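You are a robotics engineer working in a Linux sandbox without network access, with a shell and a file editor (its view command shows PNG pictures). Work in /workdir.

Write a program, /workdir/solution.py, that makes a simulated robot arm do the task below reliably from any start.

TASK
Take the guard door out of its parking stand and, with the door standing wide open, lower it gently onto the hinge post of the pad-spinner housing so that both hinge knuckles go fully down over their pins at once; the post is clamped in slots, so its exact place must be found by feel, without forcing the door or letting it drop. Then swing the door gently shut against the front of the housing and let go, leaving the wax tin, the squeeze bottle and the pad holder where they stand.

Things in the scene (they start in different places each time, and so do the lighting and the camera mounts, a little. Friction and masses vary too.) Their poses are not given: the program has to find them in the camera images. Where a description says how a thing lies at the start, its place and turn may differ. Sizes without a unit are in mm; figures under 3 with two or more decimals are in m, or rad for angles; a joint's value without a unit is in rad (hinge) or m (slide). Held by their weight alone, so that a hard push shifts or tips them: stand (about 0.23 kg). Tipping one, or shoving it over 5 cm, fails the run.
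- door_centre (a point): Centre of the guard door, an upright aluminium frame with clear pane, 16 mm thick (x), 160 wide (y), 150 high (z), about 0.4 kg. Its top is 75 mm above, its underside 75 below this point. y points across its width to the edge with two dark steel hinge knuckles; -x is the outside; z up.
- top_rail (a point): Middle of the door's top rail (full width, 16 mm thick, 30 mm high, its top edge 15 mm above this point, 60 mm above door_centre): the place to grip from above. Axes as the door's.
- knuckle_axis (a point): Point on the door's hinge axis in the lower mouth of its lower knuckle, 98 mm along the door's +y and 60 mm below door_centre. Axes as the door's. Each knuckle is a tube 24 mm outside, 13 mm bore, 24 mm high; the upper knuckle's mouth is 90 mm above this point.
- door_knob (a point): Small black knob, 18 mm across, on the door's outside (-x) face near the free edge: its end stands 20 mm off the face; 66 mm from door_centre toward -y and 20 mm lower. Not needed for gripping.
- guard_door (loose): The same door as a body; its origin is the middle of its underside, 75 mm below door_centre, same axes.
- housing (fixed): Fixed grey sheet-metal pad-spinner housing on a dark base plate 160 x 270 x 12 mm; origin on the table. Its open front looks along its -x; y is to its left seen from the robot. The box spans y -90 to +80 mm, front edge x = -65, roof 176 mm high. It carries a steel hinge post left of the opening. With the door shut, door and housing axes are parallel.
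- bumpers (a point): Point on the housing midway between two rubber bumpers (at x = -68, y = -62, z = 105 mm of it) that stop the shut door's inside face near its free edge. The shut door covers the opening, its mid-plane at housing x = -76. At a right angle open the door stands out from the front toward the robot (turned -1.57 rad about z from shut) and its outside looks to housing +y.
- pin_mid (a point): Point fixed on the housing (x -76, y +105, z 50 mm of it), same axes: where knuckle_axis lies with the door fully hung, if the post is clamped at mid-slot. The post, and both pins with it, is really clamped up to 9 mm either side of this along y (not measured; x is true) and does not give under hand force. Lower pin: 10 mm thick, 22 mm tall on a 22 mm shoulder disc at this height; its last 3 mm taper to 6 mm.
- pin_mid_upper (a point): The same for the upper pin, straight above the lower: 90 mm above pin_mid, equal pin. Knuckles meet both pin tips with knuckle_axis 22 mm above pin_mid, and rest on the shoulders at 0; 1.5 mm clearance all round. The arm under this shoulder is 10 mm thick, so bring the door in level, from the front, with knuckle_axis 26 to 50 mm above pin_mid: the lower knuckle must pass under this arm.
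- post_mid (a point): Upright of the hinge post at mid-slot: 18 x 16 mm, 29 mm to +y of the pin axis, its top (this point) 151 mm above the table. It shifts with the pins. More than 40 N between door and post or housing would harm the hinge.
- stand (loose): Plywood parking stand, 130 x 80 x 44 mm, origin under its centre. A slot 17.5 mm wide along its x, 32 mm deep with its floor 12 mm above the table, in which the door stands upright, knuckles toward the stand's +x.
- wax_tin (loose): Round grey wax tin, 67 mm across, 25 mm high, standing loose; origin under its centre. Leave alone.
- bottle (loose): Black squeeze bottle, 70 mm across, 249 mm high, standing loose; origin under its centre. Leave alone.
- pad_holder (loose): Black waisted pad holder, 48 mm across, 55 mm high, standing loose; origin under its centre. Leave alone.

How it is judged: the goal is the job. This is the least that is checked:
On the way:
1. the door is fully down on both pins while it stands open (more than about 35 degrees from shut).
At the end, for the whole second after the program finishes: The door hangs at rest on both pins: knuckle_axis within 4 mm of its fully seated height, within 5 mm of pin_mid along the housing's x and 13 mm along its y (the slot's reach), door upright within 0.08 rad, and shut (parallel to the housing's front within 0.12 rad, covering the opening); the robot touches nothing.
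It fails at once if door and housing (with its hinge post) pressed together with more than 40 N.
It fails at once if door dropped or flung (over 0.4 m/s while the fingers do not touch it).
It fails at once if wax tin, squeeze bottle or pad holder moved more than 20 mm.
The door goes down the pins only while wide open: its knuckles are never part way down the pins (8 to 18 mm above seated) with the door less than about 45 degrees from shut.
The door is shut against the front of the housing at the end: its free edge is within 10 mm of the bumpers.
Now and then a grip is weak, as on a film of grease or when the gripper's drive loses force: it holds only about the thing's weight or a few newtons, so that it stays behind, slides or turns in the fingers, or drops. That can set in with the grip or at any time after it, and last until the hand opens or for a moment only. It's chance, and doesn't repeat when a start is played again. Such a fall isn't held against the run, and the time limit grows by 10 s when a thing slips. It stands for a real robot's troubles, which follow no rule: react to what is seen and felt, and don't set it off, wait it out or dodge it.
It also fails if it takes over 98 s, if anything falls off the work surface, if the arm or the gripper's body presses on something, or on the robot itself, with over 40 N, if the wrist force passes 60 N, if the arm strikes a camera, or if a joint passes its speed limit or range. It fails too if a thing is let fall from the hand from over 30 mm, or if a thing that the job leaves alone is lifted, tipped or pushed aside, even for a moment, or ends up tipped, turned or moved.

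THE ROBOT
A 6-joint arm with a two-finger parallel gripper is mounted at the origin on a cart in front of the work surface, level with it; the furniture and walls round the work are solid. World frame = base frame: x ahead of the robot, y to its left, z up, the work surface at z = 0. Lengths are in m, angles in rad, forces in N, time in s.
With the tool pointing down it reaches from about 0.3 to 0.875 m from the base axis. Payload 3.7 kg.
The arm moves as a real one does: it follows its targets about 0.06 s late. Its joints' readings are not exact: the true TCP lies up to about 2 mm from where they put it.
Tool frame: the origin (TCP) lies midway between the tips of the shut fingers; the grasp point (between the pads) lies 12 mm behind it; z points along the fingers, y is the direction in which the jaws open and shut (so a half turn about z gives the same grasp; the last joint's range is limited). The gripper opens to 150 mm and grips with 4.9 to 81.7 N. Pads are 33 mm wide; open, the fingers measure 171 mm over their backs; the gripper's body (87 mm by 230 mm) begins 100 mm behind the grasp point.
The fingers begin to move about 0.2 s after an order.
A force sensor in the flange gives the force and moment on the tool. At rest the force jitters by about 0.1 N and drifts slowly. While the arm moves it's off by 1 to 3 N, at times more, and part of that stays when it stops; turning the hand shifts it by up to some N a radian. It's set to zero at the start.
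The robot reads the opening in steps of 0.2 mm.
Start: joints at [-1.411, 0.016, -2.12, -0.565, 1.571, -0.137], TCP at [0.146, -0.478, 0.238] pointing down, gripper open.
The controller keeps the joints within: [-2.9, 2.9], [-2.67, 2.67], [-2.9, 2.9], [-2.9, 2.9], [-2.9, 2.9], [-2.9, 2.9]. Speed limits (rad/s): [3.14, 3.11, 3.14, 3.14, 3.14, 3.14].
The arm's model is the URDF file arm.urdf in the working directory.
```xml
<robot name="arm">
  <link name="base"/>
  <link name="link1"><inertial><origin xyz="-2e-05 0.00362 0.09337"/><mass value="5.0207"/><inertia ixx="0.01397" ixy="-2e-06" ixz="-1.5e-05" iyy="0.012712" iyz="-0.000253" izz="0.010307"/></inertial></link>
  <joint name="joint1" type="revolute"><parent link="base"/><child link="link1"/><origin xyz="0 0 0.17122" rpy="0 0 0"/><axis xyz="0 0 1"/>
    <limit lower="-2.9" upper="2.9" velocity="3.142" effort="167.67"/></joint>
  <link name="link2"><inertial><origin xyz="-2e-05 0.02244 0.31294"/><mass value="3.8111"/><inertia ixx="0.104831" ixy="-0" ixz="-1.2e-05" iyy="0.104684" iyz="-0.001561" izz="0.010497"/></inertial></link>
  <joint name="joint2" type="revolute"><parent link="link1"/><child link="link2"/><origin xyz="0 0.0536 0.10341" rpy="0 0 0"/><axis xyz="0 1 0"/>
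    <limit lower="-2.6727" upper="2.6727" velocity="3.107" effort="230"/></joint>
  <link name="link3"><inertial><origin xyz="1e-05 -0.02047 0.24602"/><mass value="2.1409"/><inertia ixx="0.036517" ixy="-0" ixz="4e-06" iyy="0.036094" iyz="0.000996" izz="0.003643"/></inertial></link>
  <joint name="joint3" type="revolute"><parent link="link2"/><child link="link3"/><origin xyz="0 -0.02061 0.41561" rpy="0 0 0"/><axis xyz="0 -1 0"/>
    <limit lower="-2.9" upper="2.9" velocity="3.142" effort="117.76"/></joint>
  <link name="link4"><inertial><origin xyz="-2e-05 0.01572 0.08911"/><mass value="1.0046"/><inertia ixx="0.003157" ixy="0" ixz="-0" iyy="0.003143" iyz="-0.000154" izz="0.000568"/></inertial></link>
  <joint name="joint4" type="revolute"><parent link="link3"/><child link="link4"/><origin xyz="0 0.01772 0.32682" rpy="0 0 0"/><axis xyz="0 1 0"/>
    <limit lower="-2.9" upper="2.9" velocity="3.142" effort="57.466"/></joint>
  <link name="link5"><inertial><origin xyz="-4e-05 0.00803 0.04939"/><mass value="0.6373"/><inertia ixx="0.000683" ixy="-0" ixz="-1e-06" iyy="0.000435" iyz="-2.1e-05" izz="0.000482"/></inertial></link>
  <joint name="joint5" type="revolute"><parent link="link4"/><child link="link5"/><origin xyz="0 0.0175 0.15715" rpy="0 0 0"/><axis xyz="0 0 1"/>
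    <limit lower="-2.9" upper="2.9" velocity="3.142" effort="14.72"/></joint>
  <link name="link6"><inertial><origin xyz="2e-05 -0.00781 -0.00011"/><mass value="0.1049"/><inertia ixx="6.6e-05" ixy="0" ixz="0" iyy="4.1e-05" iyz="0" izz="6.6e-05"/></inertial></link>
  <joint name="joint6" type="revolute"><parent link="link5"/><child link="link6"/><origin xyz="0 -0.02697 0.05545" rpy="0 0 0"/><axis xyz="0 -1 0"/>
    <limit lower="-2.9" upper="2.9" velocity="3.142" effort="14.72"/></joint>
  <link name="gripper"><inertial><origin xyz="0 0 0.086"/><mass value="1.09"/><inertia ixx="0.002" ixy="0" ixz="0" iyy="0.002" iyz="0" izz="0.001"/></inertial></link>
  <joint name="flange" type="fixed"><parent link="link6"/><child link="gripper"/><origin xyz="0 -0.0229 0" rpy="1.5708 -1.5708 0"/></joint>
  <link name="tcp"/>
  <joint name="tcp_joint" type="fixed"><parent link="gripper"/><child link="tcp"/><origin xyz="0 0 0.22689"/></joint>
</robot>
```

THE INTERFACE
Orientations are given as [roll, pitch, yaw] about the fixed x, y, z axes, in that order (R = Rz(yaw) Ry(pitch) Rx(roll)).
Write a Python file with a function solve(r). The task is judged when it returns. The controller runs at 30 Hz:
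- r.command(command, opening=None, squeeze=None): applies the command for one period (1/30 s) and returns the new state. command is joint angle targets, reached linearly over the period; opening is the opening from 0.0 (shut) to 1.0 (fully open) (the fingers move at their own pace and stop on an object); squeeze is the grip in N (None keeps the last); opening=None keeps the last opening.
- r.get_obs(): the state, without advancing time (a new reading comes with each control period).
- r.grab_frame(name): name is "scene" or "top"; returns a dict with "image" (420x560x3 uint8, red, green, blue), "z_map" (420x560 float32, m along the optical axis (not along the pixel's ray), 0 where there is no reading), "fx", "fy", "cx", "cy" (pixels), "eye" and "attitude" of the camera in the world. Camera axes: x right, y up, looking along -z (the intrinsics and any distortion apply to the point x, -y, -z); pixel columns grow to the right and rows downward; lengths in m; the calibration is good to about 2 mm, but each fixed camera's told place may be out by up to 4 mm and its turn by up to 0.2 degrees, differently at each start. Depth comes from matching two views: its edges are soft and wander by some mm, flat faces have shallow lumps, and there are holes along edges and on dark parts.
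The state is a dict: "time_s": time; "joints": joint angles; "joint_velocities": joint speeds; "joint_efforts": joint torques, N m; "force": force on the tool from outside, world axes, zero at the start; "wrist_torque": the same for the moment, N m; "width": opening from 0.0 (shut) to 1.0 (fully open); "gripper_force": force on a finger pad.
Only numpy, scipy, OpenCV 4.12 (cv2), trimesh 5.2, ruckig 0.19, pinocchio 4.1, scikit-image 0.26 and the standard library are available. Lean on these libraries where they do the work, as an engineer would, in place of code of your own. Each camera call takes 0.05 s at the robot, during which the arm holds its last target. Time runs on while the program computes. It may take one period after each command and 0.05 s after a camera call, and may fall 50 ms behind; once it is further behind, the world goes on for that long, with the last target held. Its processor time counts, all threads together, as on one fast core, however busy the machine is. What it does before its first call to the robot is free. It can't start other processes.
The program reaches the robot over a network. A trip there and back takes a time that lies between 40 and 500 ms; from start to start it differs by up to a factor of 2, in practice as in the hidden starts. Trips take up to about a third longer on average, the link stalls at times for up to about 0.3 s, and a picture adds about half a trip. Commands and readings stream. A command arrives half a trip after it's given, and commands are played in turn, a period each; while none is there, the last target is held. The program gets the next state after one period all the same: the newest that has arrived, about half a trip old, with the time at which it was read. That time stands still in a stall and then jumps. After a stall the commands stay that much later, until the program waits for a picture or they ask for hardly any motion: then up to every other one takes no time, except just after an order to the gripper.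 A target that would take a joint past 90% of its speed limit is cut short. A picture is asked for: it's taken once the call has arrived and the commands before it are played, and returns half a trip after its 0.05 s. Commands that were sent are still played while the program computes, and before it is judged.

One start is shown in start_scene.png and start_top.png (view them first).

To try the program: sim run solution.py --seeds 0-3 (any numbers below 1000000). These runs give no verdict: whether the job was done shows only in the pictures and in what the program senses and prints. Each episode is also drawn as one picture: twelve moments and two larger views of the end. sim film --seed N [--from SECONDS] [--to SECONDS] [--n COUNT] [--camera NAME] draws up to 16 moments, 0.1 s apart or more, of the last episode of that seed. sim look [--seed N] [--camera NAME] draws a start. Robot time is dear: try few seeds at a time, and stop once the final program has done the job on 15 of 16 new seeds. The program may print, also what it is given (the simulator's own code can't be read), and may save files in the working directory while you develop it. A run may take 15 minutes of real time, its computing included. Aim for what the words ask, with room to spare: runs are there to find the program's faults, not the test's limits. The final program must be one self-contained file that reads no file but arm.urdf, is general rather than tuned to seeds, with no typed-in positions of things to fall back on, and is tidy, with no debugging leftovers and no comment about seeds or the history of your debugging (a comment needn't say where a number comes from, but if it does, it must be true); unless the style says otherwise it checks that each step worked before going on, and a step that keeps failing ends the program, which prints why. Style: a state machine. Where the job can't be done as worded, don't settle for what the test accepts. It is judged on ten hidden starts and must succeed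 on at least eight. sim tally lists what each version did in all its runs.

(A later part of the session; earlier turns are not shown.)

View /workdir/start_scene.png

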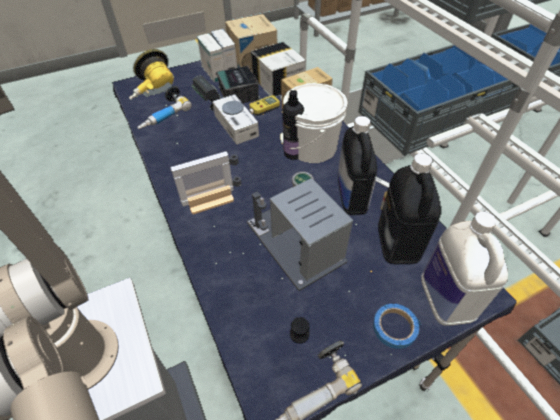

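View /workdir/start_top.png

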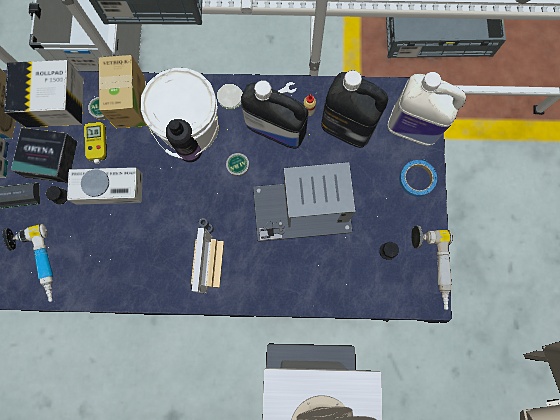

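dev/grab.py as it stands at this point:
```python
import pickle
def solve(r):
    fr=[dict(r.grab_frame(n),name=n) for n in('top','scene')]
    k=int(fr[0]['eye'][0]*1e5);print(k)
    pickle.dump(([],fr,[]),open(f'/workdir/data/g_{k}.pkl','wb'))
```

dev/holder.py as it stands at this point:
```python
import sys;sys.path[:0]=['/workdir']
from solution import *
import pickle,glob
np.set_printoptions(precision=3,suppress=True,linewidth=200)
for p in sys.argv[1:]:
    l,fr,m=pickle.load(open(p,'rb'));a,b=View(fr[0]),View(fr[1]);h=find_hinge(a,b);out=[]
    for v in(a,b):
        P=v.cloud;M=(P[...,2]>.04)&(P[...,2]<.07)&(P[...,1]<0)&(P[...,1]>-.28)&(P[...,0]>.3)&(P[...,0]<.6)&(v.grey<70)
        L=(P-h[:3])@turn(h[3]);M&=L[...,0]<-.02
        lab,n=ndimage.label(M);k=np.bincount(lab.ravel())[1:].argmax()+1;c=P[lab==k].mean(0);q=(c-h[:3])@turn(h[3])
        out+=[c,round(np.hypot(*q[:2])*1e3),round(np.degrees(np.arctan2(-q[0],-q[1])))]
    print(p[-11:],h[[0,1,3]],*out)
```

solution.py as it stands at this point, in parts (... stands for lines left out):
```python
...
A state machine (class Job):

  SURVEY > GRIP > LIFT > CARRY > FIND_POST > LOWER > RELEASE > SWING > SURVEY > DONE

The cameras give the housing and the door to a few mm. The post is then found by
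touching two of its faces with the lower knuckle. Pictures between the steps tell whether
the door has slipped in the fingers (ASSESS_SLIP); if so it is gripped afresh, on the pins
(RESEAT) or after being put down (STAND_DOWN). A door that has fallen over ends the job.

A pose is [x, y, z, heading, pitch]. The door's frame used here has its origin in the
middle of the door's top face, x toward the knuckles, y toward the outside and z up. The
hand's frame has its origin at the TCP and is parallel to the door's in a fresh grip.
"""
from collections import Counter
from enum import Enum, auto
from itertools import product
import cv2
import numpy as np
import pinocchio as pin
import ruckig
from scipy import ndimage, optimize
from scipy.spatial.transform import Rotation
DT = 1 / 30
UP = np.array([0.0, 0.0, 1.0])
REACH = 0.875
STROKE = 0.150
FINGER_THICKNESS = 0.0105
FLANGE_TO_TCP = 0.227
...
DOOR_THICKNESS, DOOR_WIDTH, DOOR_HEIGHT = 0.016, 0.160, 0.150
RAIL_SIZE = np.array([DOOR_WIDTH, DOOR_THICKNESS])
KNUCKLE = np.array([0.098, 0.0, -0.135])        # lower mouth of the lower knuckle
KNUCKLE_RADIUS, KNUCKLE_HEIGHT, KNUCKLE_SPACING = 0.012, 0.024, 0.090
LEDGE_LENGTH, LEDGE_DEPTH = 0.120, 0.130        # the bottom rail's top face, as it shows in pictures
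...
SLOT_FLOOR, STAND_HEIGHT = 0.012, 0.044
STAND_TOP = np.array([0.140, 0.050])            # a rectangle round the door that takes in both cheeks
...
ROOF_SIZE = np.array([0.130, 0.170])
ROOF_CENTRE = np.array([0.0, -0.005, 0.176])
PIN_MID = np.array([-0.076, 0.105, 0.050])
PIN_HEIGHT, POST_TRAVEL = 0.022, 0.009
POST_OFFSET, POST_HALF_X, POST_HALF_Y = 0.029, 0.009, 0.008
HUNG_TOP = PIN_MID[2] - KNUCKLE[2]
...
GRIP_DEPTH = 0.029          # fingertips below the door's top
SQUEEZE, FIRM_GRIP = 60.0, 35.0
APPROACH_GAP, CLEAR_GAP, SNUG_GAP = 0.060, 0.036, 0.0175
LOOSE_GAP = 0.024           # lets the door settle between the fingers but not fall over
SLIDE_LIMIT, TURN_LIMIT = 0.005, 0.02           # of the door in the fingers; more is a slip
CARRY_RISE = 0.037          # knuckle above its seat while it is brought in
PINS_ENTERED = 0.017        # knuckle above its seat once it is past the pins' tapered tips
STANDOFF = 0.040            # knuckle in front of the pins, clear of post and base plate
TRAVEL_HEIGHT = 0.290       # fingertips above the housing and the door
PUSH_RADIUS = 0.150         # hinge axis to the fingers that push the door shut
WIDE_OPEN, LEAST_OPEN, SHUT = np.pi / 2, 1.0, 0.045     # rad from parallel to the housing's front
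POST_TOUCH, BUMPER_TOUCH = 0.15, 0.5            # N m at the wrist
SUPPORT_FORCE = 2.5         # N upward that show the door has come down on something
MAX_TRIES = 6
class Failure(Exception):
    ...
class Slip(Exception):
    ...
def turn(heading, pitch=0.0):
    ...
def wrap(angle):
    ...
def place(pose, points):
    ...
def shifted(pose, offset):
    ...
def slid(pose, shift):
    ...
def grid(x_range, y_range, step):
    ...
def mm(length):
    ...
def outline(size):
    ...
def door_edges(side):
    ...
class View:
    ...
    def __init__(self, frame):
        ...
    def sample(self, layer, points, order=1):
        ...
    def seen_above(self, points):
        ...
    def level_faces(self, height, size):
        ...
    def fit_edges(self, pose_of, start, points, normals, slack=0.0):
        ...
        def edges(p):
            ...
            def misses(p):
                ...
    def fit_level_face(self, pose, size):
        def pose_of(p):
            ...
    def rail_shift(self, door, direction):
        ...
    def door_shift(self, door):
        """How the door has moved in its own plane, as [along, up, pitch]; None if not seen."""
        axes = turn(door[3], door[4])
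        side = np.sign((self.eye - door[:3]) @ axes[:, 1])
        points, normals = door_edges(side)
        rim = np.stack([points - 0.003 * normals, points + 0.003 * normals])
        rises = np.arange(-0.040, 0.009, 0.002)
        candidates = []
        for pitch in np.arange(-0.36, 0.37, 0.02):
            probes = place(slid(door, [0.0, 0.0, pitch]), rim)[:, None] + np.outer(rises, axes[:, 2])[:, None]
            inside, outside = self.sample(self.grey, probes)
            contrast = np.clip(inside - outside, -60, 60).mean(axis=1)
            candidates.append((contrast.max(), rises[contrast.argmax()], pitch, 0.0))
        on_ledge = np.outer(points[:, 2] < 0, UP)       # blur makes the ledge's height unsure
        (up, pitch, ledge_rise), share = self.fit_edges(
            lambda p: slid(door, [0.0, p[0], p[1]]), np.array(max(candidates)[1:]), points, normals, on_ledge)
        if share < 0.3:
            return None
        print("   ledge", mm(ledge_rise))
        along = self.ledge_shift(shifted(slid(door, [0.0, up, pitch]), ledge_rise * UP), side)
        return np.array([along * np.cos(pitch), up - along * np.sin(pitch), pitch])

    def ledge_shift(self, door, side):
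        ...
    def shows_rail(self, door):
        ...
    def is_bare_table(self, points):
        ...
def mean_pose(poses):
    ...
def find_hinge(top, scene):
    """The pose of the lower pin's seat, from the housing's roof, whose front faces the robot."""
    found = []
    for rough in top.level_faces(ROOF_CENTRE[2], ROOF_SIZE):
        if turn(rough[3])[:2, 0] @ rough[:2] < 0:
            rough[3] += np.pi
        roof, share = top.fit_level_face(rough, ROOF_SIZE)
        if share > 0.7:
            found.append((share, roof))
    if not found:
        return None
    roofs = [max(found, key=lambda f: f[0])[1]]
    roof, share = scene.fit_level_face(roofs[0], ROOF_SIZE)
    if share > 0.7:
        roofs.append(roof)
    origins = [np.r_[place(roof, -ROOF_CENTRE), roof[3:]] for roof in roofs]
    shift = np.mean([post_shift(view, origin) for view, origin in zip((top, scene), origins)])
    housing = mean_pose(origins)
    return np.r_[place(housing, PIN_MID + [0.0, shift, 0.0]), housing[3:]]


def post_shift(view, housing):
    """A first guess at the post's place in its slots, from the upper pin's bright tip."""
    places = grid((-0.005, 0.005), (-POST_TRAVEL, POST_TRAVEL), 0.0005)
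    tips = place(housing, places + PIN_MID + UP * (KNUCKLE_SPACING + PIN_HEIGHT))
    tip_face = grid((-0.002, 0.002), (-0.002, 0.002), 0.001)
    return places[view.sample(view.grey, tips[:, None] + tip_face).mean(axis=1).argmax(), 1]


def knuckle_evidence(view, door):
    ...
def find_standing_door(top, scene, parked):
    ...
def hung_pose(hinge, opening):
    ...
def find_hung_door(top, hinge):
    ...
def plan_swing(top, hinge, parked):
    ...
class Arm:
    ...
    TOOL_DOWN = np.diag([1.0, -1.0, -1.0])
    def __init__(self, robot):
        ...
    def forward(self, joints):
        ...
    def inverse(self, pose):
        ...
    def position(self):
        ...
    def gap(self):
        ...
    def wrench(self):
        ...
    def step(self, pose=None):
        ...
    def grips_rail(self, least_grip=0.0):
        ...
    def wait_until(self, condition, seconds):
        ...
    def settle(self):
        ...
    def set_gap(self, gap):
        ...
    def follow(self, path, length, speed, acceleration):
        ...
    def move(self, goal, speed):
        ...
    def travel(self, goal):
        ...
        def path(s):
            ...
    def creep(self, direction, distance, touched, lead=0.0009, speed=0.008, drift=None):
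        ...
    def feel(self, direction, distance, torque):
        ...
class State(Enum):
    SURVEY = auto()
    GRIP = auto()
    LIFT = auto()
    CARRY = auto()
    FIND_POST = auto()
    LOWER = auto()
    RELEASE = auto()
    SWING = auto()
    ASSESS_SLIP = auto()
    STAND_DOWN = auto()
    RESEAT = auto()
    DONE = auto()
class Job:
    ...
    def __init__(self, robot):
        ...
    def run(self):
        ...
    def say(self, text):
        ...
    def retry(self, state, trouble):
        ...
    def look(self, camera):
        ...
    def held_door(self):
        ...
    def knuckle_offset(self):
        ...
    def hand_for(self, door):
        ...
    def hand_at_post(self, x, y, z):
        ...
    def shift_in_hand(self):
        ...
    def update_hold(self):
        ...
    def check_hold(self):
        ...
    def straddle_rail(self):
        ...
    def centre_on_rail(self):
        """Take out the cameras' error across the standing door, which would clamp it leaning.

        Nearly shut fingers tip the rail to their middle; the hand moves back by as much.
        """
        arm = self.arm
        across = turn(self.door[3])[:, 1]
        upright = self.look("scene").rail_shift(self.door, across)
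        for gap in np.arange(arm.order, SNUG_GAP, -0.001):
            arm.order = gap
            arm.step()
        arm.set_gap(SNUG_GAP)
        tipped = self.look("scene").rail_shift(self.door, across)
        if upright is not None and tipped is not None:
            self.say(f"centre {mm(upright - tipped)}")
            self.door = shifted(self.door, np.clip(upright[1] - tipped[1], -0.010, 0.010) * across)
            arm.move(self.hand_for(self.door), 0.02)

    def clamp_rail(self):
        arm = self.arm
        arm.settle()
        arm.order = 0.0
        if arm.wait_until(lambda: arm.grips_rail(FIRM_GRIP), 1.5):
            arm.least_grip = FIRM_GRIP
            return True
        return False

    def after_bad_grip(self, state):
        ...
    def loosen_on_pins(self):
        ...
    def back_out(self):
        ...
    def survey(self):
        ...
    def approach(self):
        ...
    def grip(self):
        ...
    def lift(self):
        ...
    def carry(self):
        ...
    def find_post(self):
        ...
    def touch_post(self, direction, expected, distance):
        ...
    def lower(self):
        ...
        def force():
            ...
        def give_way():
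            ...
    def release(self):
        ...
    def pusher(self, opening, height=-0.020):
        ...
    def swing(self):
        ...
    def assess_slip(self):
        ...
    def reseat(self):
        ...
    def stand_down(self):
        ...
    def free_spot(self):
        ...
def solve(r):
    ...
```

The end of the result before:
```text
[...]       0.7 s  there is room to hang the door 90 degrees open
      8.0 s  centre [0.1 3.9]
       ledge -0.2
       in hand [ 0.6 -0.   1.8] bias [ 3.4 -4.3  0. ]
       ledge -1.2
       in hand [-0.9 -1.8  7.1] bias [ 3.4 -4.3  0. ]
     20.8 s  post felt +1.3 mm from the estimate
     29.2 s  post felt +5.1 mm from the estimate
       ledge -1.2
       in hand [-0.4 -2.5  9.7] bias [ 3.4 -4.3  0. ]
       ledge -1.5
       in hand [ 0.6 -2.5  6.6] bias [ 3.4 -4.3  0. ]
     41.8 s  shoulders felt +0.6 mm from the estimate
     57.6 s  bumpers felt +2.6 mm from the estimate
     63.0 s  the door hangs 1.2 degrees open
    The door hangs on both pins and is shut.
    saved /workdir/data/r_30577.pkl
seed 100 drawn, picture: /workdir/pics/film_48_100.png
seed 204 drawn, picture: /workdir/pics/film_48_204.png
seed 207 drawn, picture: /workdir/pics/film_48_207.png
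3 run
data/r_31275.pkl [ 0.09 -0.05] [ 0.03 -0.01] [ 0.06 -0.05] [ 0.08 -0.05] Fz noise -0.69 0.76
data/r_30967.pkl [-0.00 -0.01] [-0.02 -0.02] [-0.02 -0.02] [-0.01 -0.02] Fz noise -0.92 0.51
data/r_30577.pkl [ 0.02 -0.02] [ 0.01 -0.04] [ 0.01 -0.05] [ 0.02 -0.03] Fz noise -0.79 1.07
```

```bash
cd /workdir; python - <<'E'
exec(open('dev/ed.py').read())
rep('        print("   ledge", mm(ledge_rise))\n','')
rep('            self.say(f"centre {mm(upright - tipped)}")\n','')
rep('''    def clamp_rail(self):
''','''    def clamp_rail(self):
        """Shut the fingers; False unless they get a firm grip of the rail."""
''')
rep('''A door that has fallen over ends the job.''','''The job ends early, saying why, if the door
has fallen over, or once the door hangs if something stands in its sweep.''')
save()
E
grep -n "print\|say(" solution.py; awk 'length>120' solution.py; sim run solution.py --seeds 300-307 | grep -vE "s  (GRIP|LIFT|CARRY|FIND_POST|LOWER|RELEASE|SWING|SURVEY)$|printed"
```

```text
545:            self.say(state.name)
551:    def say(self, text):
552:        print(f"{self.arm.state['time_s']:5.1f} s  {text}")
556:        self.say(trouble)
665:            self.say(f"the door hangs {np.degrees(self.opening):.1f} degrees open")
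681:            self.say(f"there is room to hang the door {np.degrees(self.hanging_angle):.0f} degrees open")
740:        self.say(f"post felt {mm(error):+} mm from the estimate")
770:            self.say(f"shoulders felt {mm(rise):+} mm from the estimate")
811:        self.say("the bumpers were not felt" if contact is None else
880:        footprint = grid((-0.090, 0.120), (-0.020, 0.020), 0.005) - DOOR_HEIGHT * UP
884:            if self.overview.is_bare_table(place(spot, footprint)):
892:        print("The door hangs on both pins and is shut.")
894:        print(f"Stopped: {failure}")
seed 300: ran (52.42 s, 0.18 s of it while the program computed)
  peaks (forces smoothed over 0.04 s; joint_speed as a share of its limit): {'wrist_N': 13.19, 'joint_speed': 0.35}
      0.5 s  there is room to hang the door 90 degrees open
     16.2 s  post felt +2.1 mm from the estimate
     22.5 s  post felt +2.5 mm from the estimate
     32.4 s  shoulders felt +0.4 mm from the estimate
     45.8 s  bumpers felt -0.2 mm from the estimate
     51.0 s  the door hangs 1.0 degrees open
    The door hangs on both pins and is shut.
seed 301: ran (61.14 s, 0.17 s of it while the program computed)
  peaks (forces smoothed over 0.04 s; joint_speed as a share of its limit): {'wrist_N': 9.11, 'joint_speed': 0.35}
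      0.7 s  there is room to hang the door 90 degrees open
     21.1 s  post felt +2.7 mm from the estimate
     28.6 s  post felt +4.2 mm from the estimate
     40.3 s  shoulders felt +0.5 mm from the estimate
     54.2 s  bumpers felt -0.8 mm from the estimate
     59.7 s  the door hangs 1.0 degrees open
    The door hangs on both pins and is shut.
seed 302: ran (55.55 s, 0.17 s of it while the program computed)
  peaks (forces smoothed over 0.04 s; joint_speed as a share of its limit): {'wrist_N': 11.96, 'joint_speed': 0.36}
      0.5 s  there is room to hang the door 90 degrees open
     18.9 s  post felt +1.8 mm from the estimate
     25.8 s  post felt +3.6 mm from the estimate
     36.3 s  shoulders felt +0.7 mm from the estimate
     48.9 s  bumpers felt -2.3 mm from the estimate
     54.2 s  the door hangs 1.0 degrees open
    The door hangs on both pins and is shut.
seed 303: ran (52.67 s, 0.19 s of it while the program computed)
  peaks (forces smoothed over 0.04 s; joint_speed as a share of its limit): {'wrist_N': 10.68, 'joint_speed': 0.36}
      0.5 s  there is room to hang the door 90 degrees open
     16.5 s  post felt +2.1 mm from the estimate
     23.6 s  post felt +4.5 mm from the estimate
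     33.2 s  shoulders felt +0.2 mm from the estimate
     45.9 s  bumpers felt -2.7 mm from the estimate
     51.3 s  the door hangs 1.4 degrees open
    The door hangs on both pins and is shut.
seed 304: ran (52.04 s, 0.17 s of it while the program computed)
  peaks (forces smoothed over 0.04 s; joint_speed as a share of its limit): {'wrist_N': 8.73, 'joint_speed': 0.37}
      0.5 s  there is room to hang the door 90 degrees open
     17.7 s  post felt +0.3 mm from the estimate
     23.1 s  post felt +0.5 mm from the estimate
     32.7 s  shoulders felt +0.4 mm from the estimate
     45.3 s  bumpers felt -1.0 mm from the estimate
     50.7 s  the door hangs 1.1 degrees open
    The door hangs on both pins and is shut.
seed 305: ran (54.08 s, 0.19 s of it while the program computed)
  peaks (forces smoothed over 0.04 s; joint_speed as a share of its limit): {'wrist_N': 9.85, 'joint_speed': 0.35}
      0.6 s  there is room to hang the door 90 degrees open
     17.0 s  post felt -0.2 mm from the estimate
     21.8 s  post felt -4.1 mm from the estimate
     33.5 s  shoulders felt -0.2 mm from the estimate
     47.3 s  bumpers felt -1.9 mm from the estimate
     52.7 s  the door hangs 1.6 degrees open
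    The door hangs on both pins and is shut.
seed 306: ran (47.78 s, 0.14 s of it while the program computed)
  peaks (forces smoothed over 0.04 s; joint_speed as a share of its limit): {'wrist_N': 4.51, 'joint_speed': 0.35}
      0.7 s  there is room to hang the door 90 degrees open
      9.9 s  slip: gap 16.0 mm, grip 13 N
      9.9 s  ASSESS_SLIP
     10.7 s  STAND_DOWN
     25.7 s  post felt +1.9 mm from the estimate
     32.9 s  post felt +2.4 mm from the estimate
     44.5 s  shoulders felt +0.4 mm from the estimate
    Stopped: the door hangs on both pins but is left open: something that must not be moved stands in its sweep
seed 307: ran (48.33 s, 0.17 s of it while the program computed)
  peaks (forces smoothed over 0.04 s; joint_speed as a share of its limit): {'wrist_N': 10.37, 'joint_speed': 0.37}
      0.4 s  there is room to hang the door 90 degrees open
     17.7 s  post felt +0.3 mm from the estimate
     20.7 s  post felt -8.6 mm from the estimate
     29.1 s  shoulders felt +0.8 mm from the estimate
     41.5 s  bumpers felt -0.3 mm from the estimate
     47.0 s  the door hangs 1.3 degrees open
    The door hangs on both pins and is shut.
seed 300 drawn, picture: /workdir/pics/film_56_300.png
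seed 301 drawn, picture: /workdir/pics/film_56_301.png
seed 302 drawn, picture: /workdir/pics/film_56_302.png
seed 303 drawn, picture: /workdir/pics/film_56_303.png
seed 304 drawn, picture: /workdir/pics/film_56_304.png
seed 305 drawn, picture: /workdir/pics/film_56_305.png
seed 306 drawn, picture: /workdir/pics/film_56_306.png
seed 307 drawn, picture: /workdir/pics/film_56_307.png
8 run
```

```bash
cd /workdir; sim run dev/grab.py --seeds 306-307 | grep -E "^    [0-9]"; python dev/holder.py data/g_*; python - <<'E'
import sys;sys.path[:0]=['/workdir']
from solution import *
import solution,pickle,glob
rows=[]
for p in sorted(glob.glob('data/g_*')):
    l,fr,m=pickle.load(open(p,'rb'));a,b=View(fr[0]),View(fr[1]);row=[]
    def ps(v,H):
        s=post_shift(v,H);print(p,mm(s),mm(H[:2]))
        X,Y=np.meshgrid(np.arange(-.04,-.11,-.00025),np.arange(.17,.07,-.00025),indexing='ij')
        row.append(np.stack([v.sample(v.frame['image'][...,c].astype(float),place(H,np.stack([X,Y,X*0+.162],-1))) for c in(2,1,0)],-1).astype(np.uint8).copy());cv2.drawMarker(row[-1],(int(260-s*4000),144),(0,0,255));return s
    solution.post_shift=ps;h=find_hinge(a,b)
    X,Y=np.meshgrid(np.arange(.04,-.24,-.001),np.arange(.1,-.3,-.001),indexing='ij')
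    im=np.stack([a.sample(a.frame['image'][...,c].astype(float),place(np.r_[h[:2],.055,h[3:]],np.stack([X,Y,X*0],-1))) for c in(2,1,0)],-1).astype(np.uint8).copy();cv2.circle(im,(100,40),178,(0,0,255))
    rows.append(np.hstack([r[:280,:400] for r in row+[im]]))
cv2.imwrite('pics/z1.png',np.vstack(rows))
E
```

View /workdir/pics/z1.png

```text
    33137
    34052
g_31541.pkl [0.508 0.01  0.096] [ 0.444 -0.14   0.05 ] 163 29 [ 0.449 -0.141  0.05 ] 162 27
g_33137.pkl [0.487 0.032 0.145] [ 0.434 -0.138  0.05 ] 178 26 [ 0.43  -0.146  0.051] 187 26
g_34052.pkl [0.47  0.087 0.16 ] [ 0.442 -0.175  0.048] 263 15 [ 0.436 -0.184  0.05 ] 274 16
data/g_31541.pkl -0.5 [592.8 -85.8]
data/g_31541.pkl -0.5 [595.4 -88.1]
data/g_33137.pkl 8.0 [580.9 -66.9]
data/g_33137.pkl 8.0 [576.9 -71.3]
data/g_34052.pkl -5.0 [564.9  -3.9]
data/g_34052.pkl 9.0 [560.1  -8.8]
```

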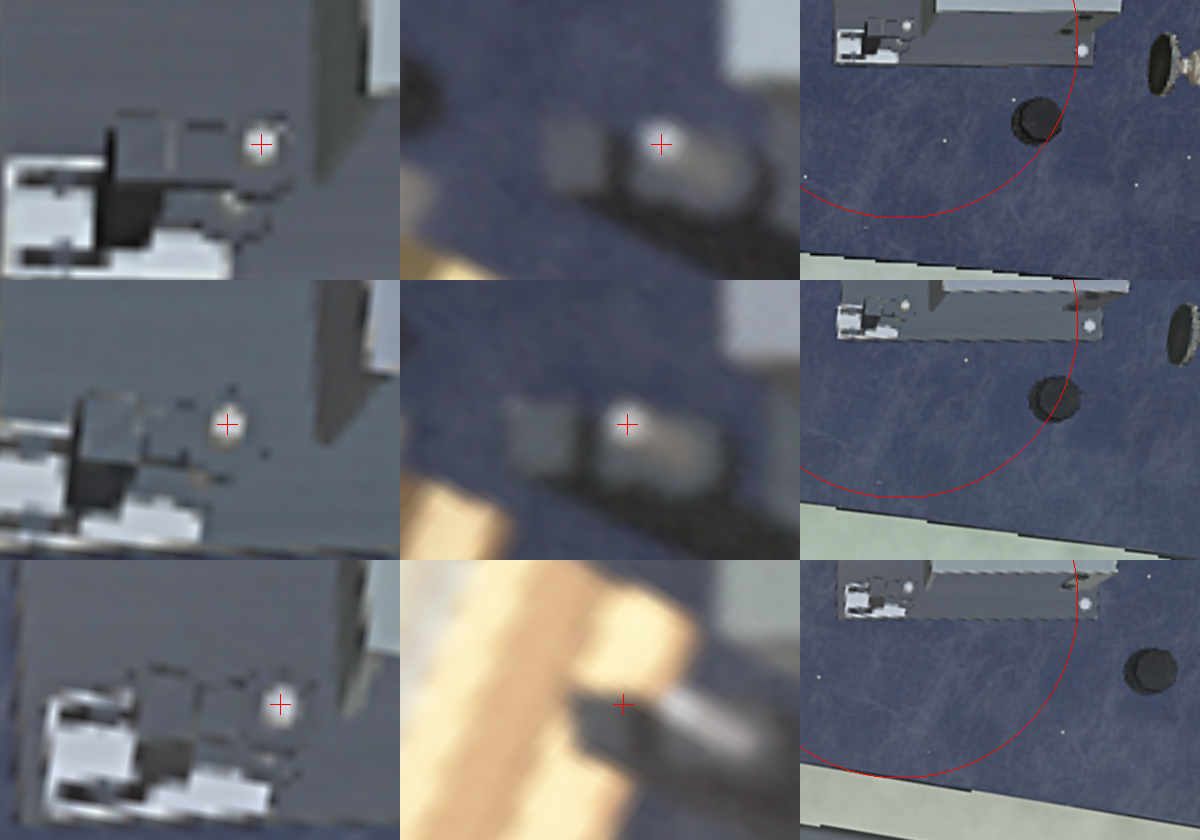

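```bash
cd /workdir; python - <<'E'
exec(open('dev/ed.py').read())
rep('''    shift = np.mean([post_shift(view, origin) for view, origin in zip((top, scene), origins)])
''','''    shift = post_shift(top, origins[0])
''')
rep('''def post_shift(view, housing):
    """A first guess at the post's place in its slots, from the upper pin's bright tip."""''','''def post_shift(top, housing):
    """A first guess at the post's place in its slots: from above, the upper pin's tip is bright on dark."""''')
rep('places[view.sample(view.grey, tips','places[top.sample(top.grey, tips')
save()
E
OMP_NUM_THREADS=1 python - <<'E'
import sys;sys.path[:0]=['/workdir']
from solution import *
import solution,pickle,glob
f=post_shift
for p in sorted(glob.glob('data/[rg]_*')):
    l,fr,m=pickle.load(open(p,'rb'));a,b=View(fr[0]),View(fr[1])
    def ps(v,H):
        roof,_=b.fit_level_face(np.r_[place(H,ROOF_CENTRE),H[3:]],ROOF_SIZE);print(mm([f(v,H),f(b,np.r_[place(roof,-ROOF_CENTRE),roof[3:]])]),end=' ');return 0
    solution.post_shift=ps;find_hinge(a,b)
E
echo; sim run solution.py --seeds 400-407 | grep -vE "s  (GRIP|LIFT|CARRY|FIND_POST|LOWER|RELEASE|SWING|SURVEY)$|printed"
```

```text
[-0.5 -0.5] [8. 8.] [-5.  9.] [5.  4.5] [8.5 8.5] [4. 5.] [-9. -9.] [-8.5 -8. ] [6.5 6.5] [8.5 9. ] [2. 1.] [-2.  -1.5] [5.5 5.5] [-7.5 -8. ] [-4.  -4.5] [1.5 1.5] 
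seed 400: ran (91.91 s, 0.17 s of it while the program computed)
  peaks (forces smoothed over 0.04 s; joint_speed as a share of its limit): {'wrist_N': 6.23, 'joint_speed': 0.36}
      0.7 s  there is room to hang the door 90 degrees open
     14.1 s  slip: the door has moved -23.5 mm and -0.004 rad in the fingers
     14.1 s  ASSESS_SLIP
     14.7 s  STAND_DOWN
     27.8 s  slip: the door has moved -25.0 mm and -0.002 rad in the fingers
     27.8 s  ASSESS_SLIP
     28.5 s  STAND_DOWN
     41.4 s  slip: the door has moved -24.3 mm and +0.002 rad in the fingers
     41.4 s  ASSESS_SLIP
     42.1 s  STAND_DOWN
     55.4 s  slip: the door has moved -27.5 mm and -0.001 rad in the fingers
     55.4 s  ASSESS_SLIP
     56.0 s  STAND_DOWN
     66.8 s  slip: the door has moved -27.4 mm and -0.002 rad in the fingers
     66.8 s  ASSESS_SLIP
     67.5 s  STAND_DOWN
     81.8 s  slip: the door has moved -27.1 mm and +0.005 rad in the fingers
     81.8 s  ASSESS_SLIP
     82.6 s  STAND_DOWN
    Stopped: GRIP was tried 6 times; last trouble: slip: the door has moved -27.1 mm and +0.005 rad in the fingers
seed 401: ran (73.06 s, 0.16 s of it while the program computed)
  peaks (forces smoothed over 0.04 s; joint_speed as a share of its limit): {'wrist_N': 9.62, 'joint_speed': 0.36}
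      0.6 s  there is room to hang the door 90 degrees open
     10.9 s  slip: the door has moved -2.2 mm and +0.023 rad in the fingers
     10.9 s  ASSESS_SLIP
     11.6 s  STAND_DOWN
     32.3 s  post felt +0.8 mm from the estimate
     39.3 s  post felt +1.9 mm from the estimate
     51.4 s  shoulders felt +0.4 mm from the estimate
     66.0 s  bumpers felt +0.5 mm from the estimate
     71.6 s  the door hangs 1.0 degrees open
    The door hangs on both pins and is shut.
seed 402: ran (56.92 s, 0.17 s of it while the program computed)
  peaks (forces smoothed over 0.04 s; joint_speed as a share of its limit): {'wrist_N': 11.61, 'joint_speed': 0.36}
      0.5 s  there is room to hang the door 90 degrees open
     19.2 s  post felt +1.3 mm from the estimate
     25.6 s  post felt +2.2 mm from the estimate
     35.8 s  shoulders felt +1.2 mm from the estimate
     50.2 s  bumpers felt +1.7 mm from the estimate
     55.5 s  the door hangs 1.4 degrees open
    The door hangs on both pins and is shut.
seed 403: ran (52.35 s, 0.22 s of it while the program computed)
  peaks (forces smoothed over 0.04 s; joint_speed as a share of its limit): {'wrist_N': 10.34, 'joint_speed': 0.36}
      0.5 s  there is room to hang the door 90 degrees open
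     17.8 s  post felt +1.8 mm from the estimate
     24.0 s  post felt +3.7 mm from the estimate
     33.3 s  shoulders felt +0.4 mm from the estimate
     45.6 s  bumpers felt -1.8 mm from the estimate
     51.0 s  the door hangs 1.5 degrees open
    The door hangs on both pins and is shut.
seed 404: ran (58.9 s, 0.17 s of it while the program computed)
  peaks (forces smoothed over 0.04 s; joint_speed as a share of its limit): {'wrist_N': 13.63, 'joint_speed': 0.36}
      0.6 s  there is room to hang the door 90 degrees open
     19.8 s  post felt +0.8 mm from the estimate
     26.2 s  post felt +1.0 mm from the estimate
     37.8 s  shoulders felt +0.8 mm from the estimate
     52.0 s  bumpers felt -0.5 mm from the estimate
     57.5 s  the door hangs 1.3 degrees open
    The door hangs on both pins and is shut.
seed 405: ran (55.24 s, 0.13 s of it while the program computed)
  peaks (forces smoothed over 0.04 s; joint_speed as a share of its limit): {'wrist_N': 11.56, 'joint_speed': 0.36}
      0.4 s  there is room to hang the door 90 degrees open
     19.1 s  post felt +2.7 mm from the estimate
     26.5 s  post felt +6.4 mm from the estimate
     35.7 s  shoulders felt +0.7 mm from the estimate
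     48.5 s  bumpers felt -0.2 mm from the estimate
     53.9 s  the door hangs 1.1 degrees open
    The door hangs on both pins and is shut.
seed 406: ran (61.01 s, 0.22 s of it while the program computed)
  peaks (forces smoothed over 0.04 s; joint_speed as a share of its limit): {'wrist_N': 12.55, 'joint_speed': 0.36}
      0.7 s  there is room to hang the door 90 degrees open
     19.1 s  post felt +0.7 mm from the estimate
     26.1 s  post felt +0.8 mm from the estimate
     38.9 s  shoulders felt +0.3 mm from the estimate
     54.1 s  bumpers felt +0.5 mm from the estimate
     59.6 s  the door hangs 1.3 degrees open
    The door hangs on both pins and is shut.
seed 407: ran (56.16 s, 0.12 s of it while the program computed)
  peaks (forces smoothed over 0.04 s; joint_speed as a share of its limit): {'wrist_N': 8.77, 'joint_speed': 0.37}
      0.6 s  there is room to hang the door 90 degrees open
     19.4 s  post felt +1.7 mm from the estimate
     26.1 s  post felt +2.8 mm from the estimate
     36.3 s  shoulders felt +0.5 mm from the estimate
     49.3 s  bumpers felt -0.7 mm from the estimate
     54.8 s  the door hangs 1.2 degrees open
    The door hangs on both pins and is shut.
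seed 400 drawn, picture: /workdir/pics/film_66_400.png
seed 401 drawn, picture: /workdir/pics/film_66_401.png
seed 402 drawn, picture: /workdir/pics/film_66_402.png
seed 403 drawn, picture: /workdir/pics/film_66_403.png
seed 404 drawn, picture: /workdir/pics/film_66_404.png
seed 405 drawn, picture: /workdir/pics/film_66_405.png
seed 406 drawn, picture: /workdir/pics/film_66_406.png
seed 407 drawn, picture: /workdir/pics/film_66_407.png
8 run
```

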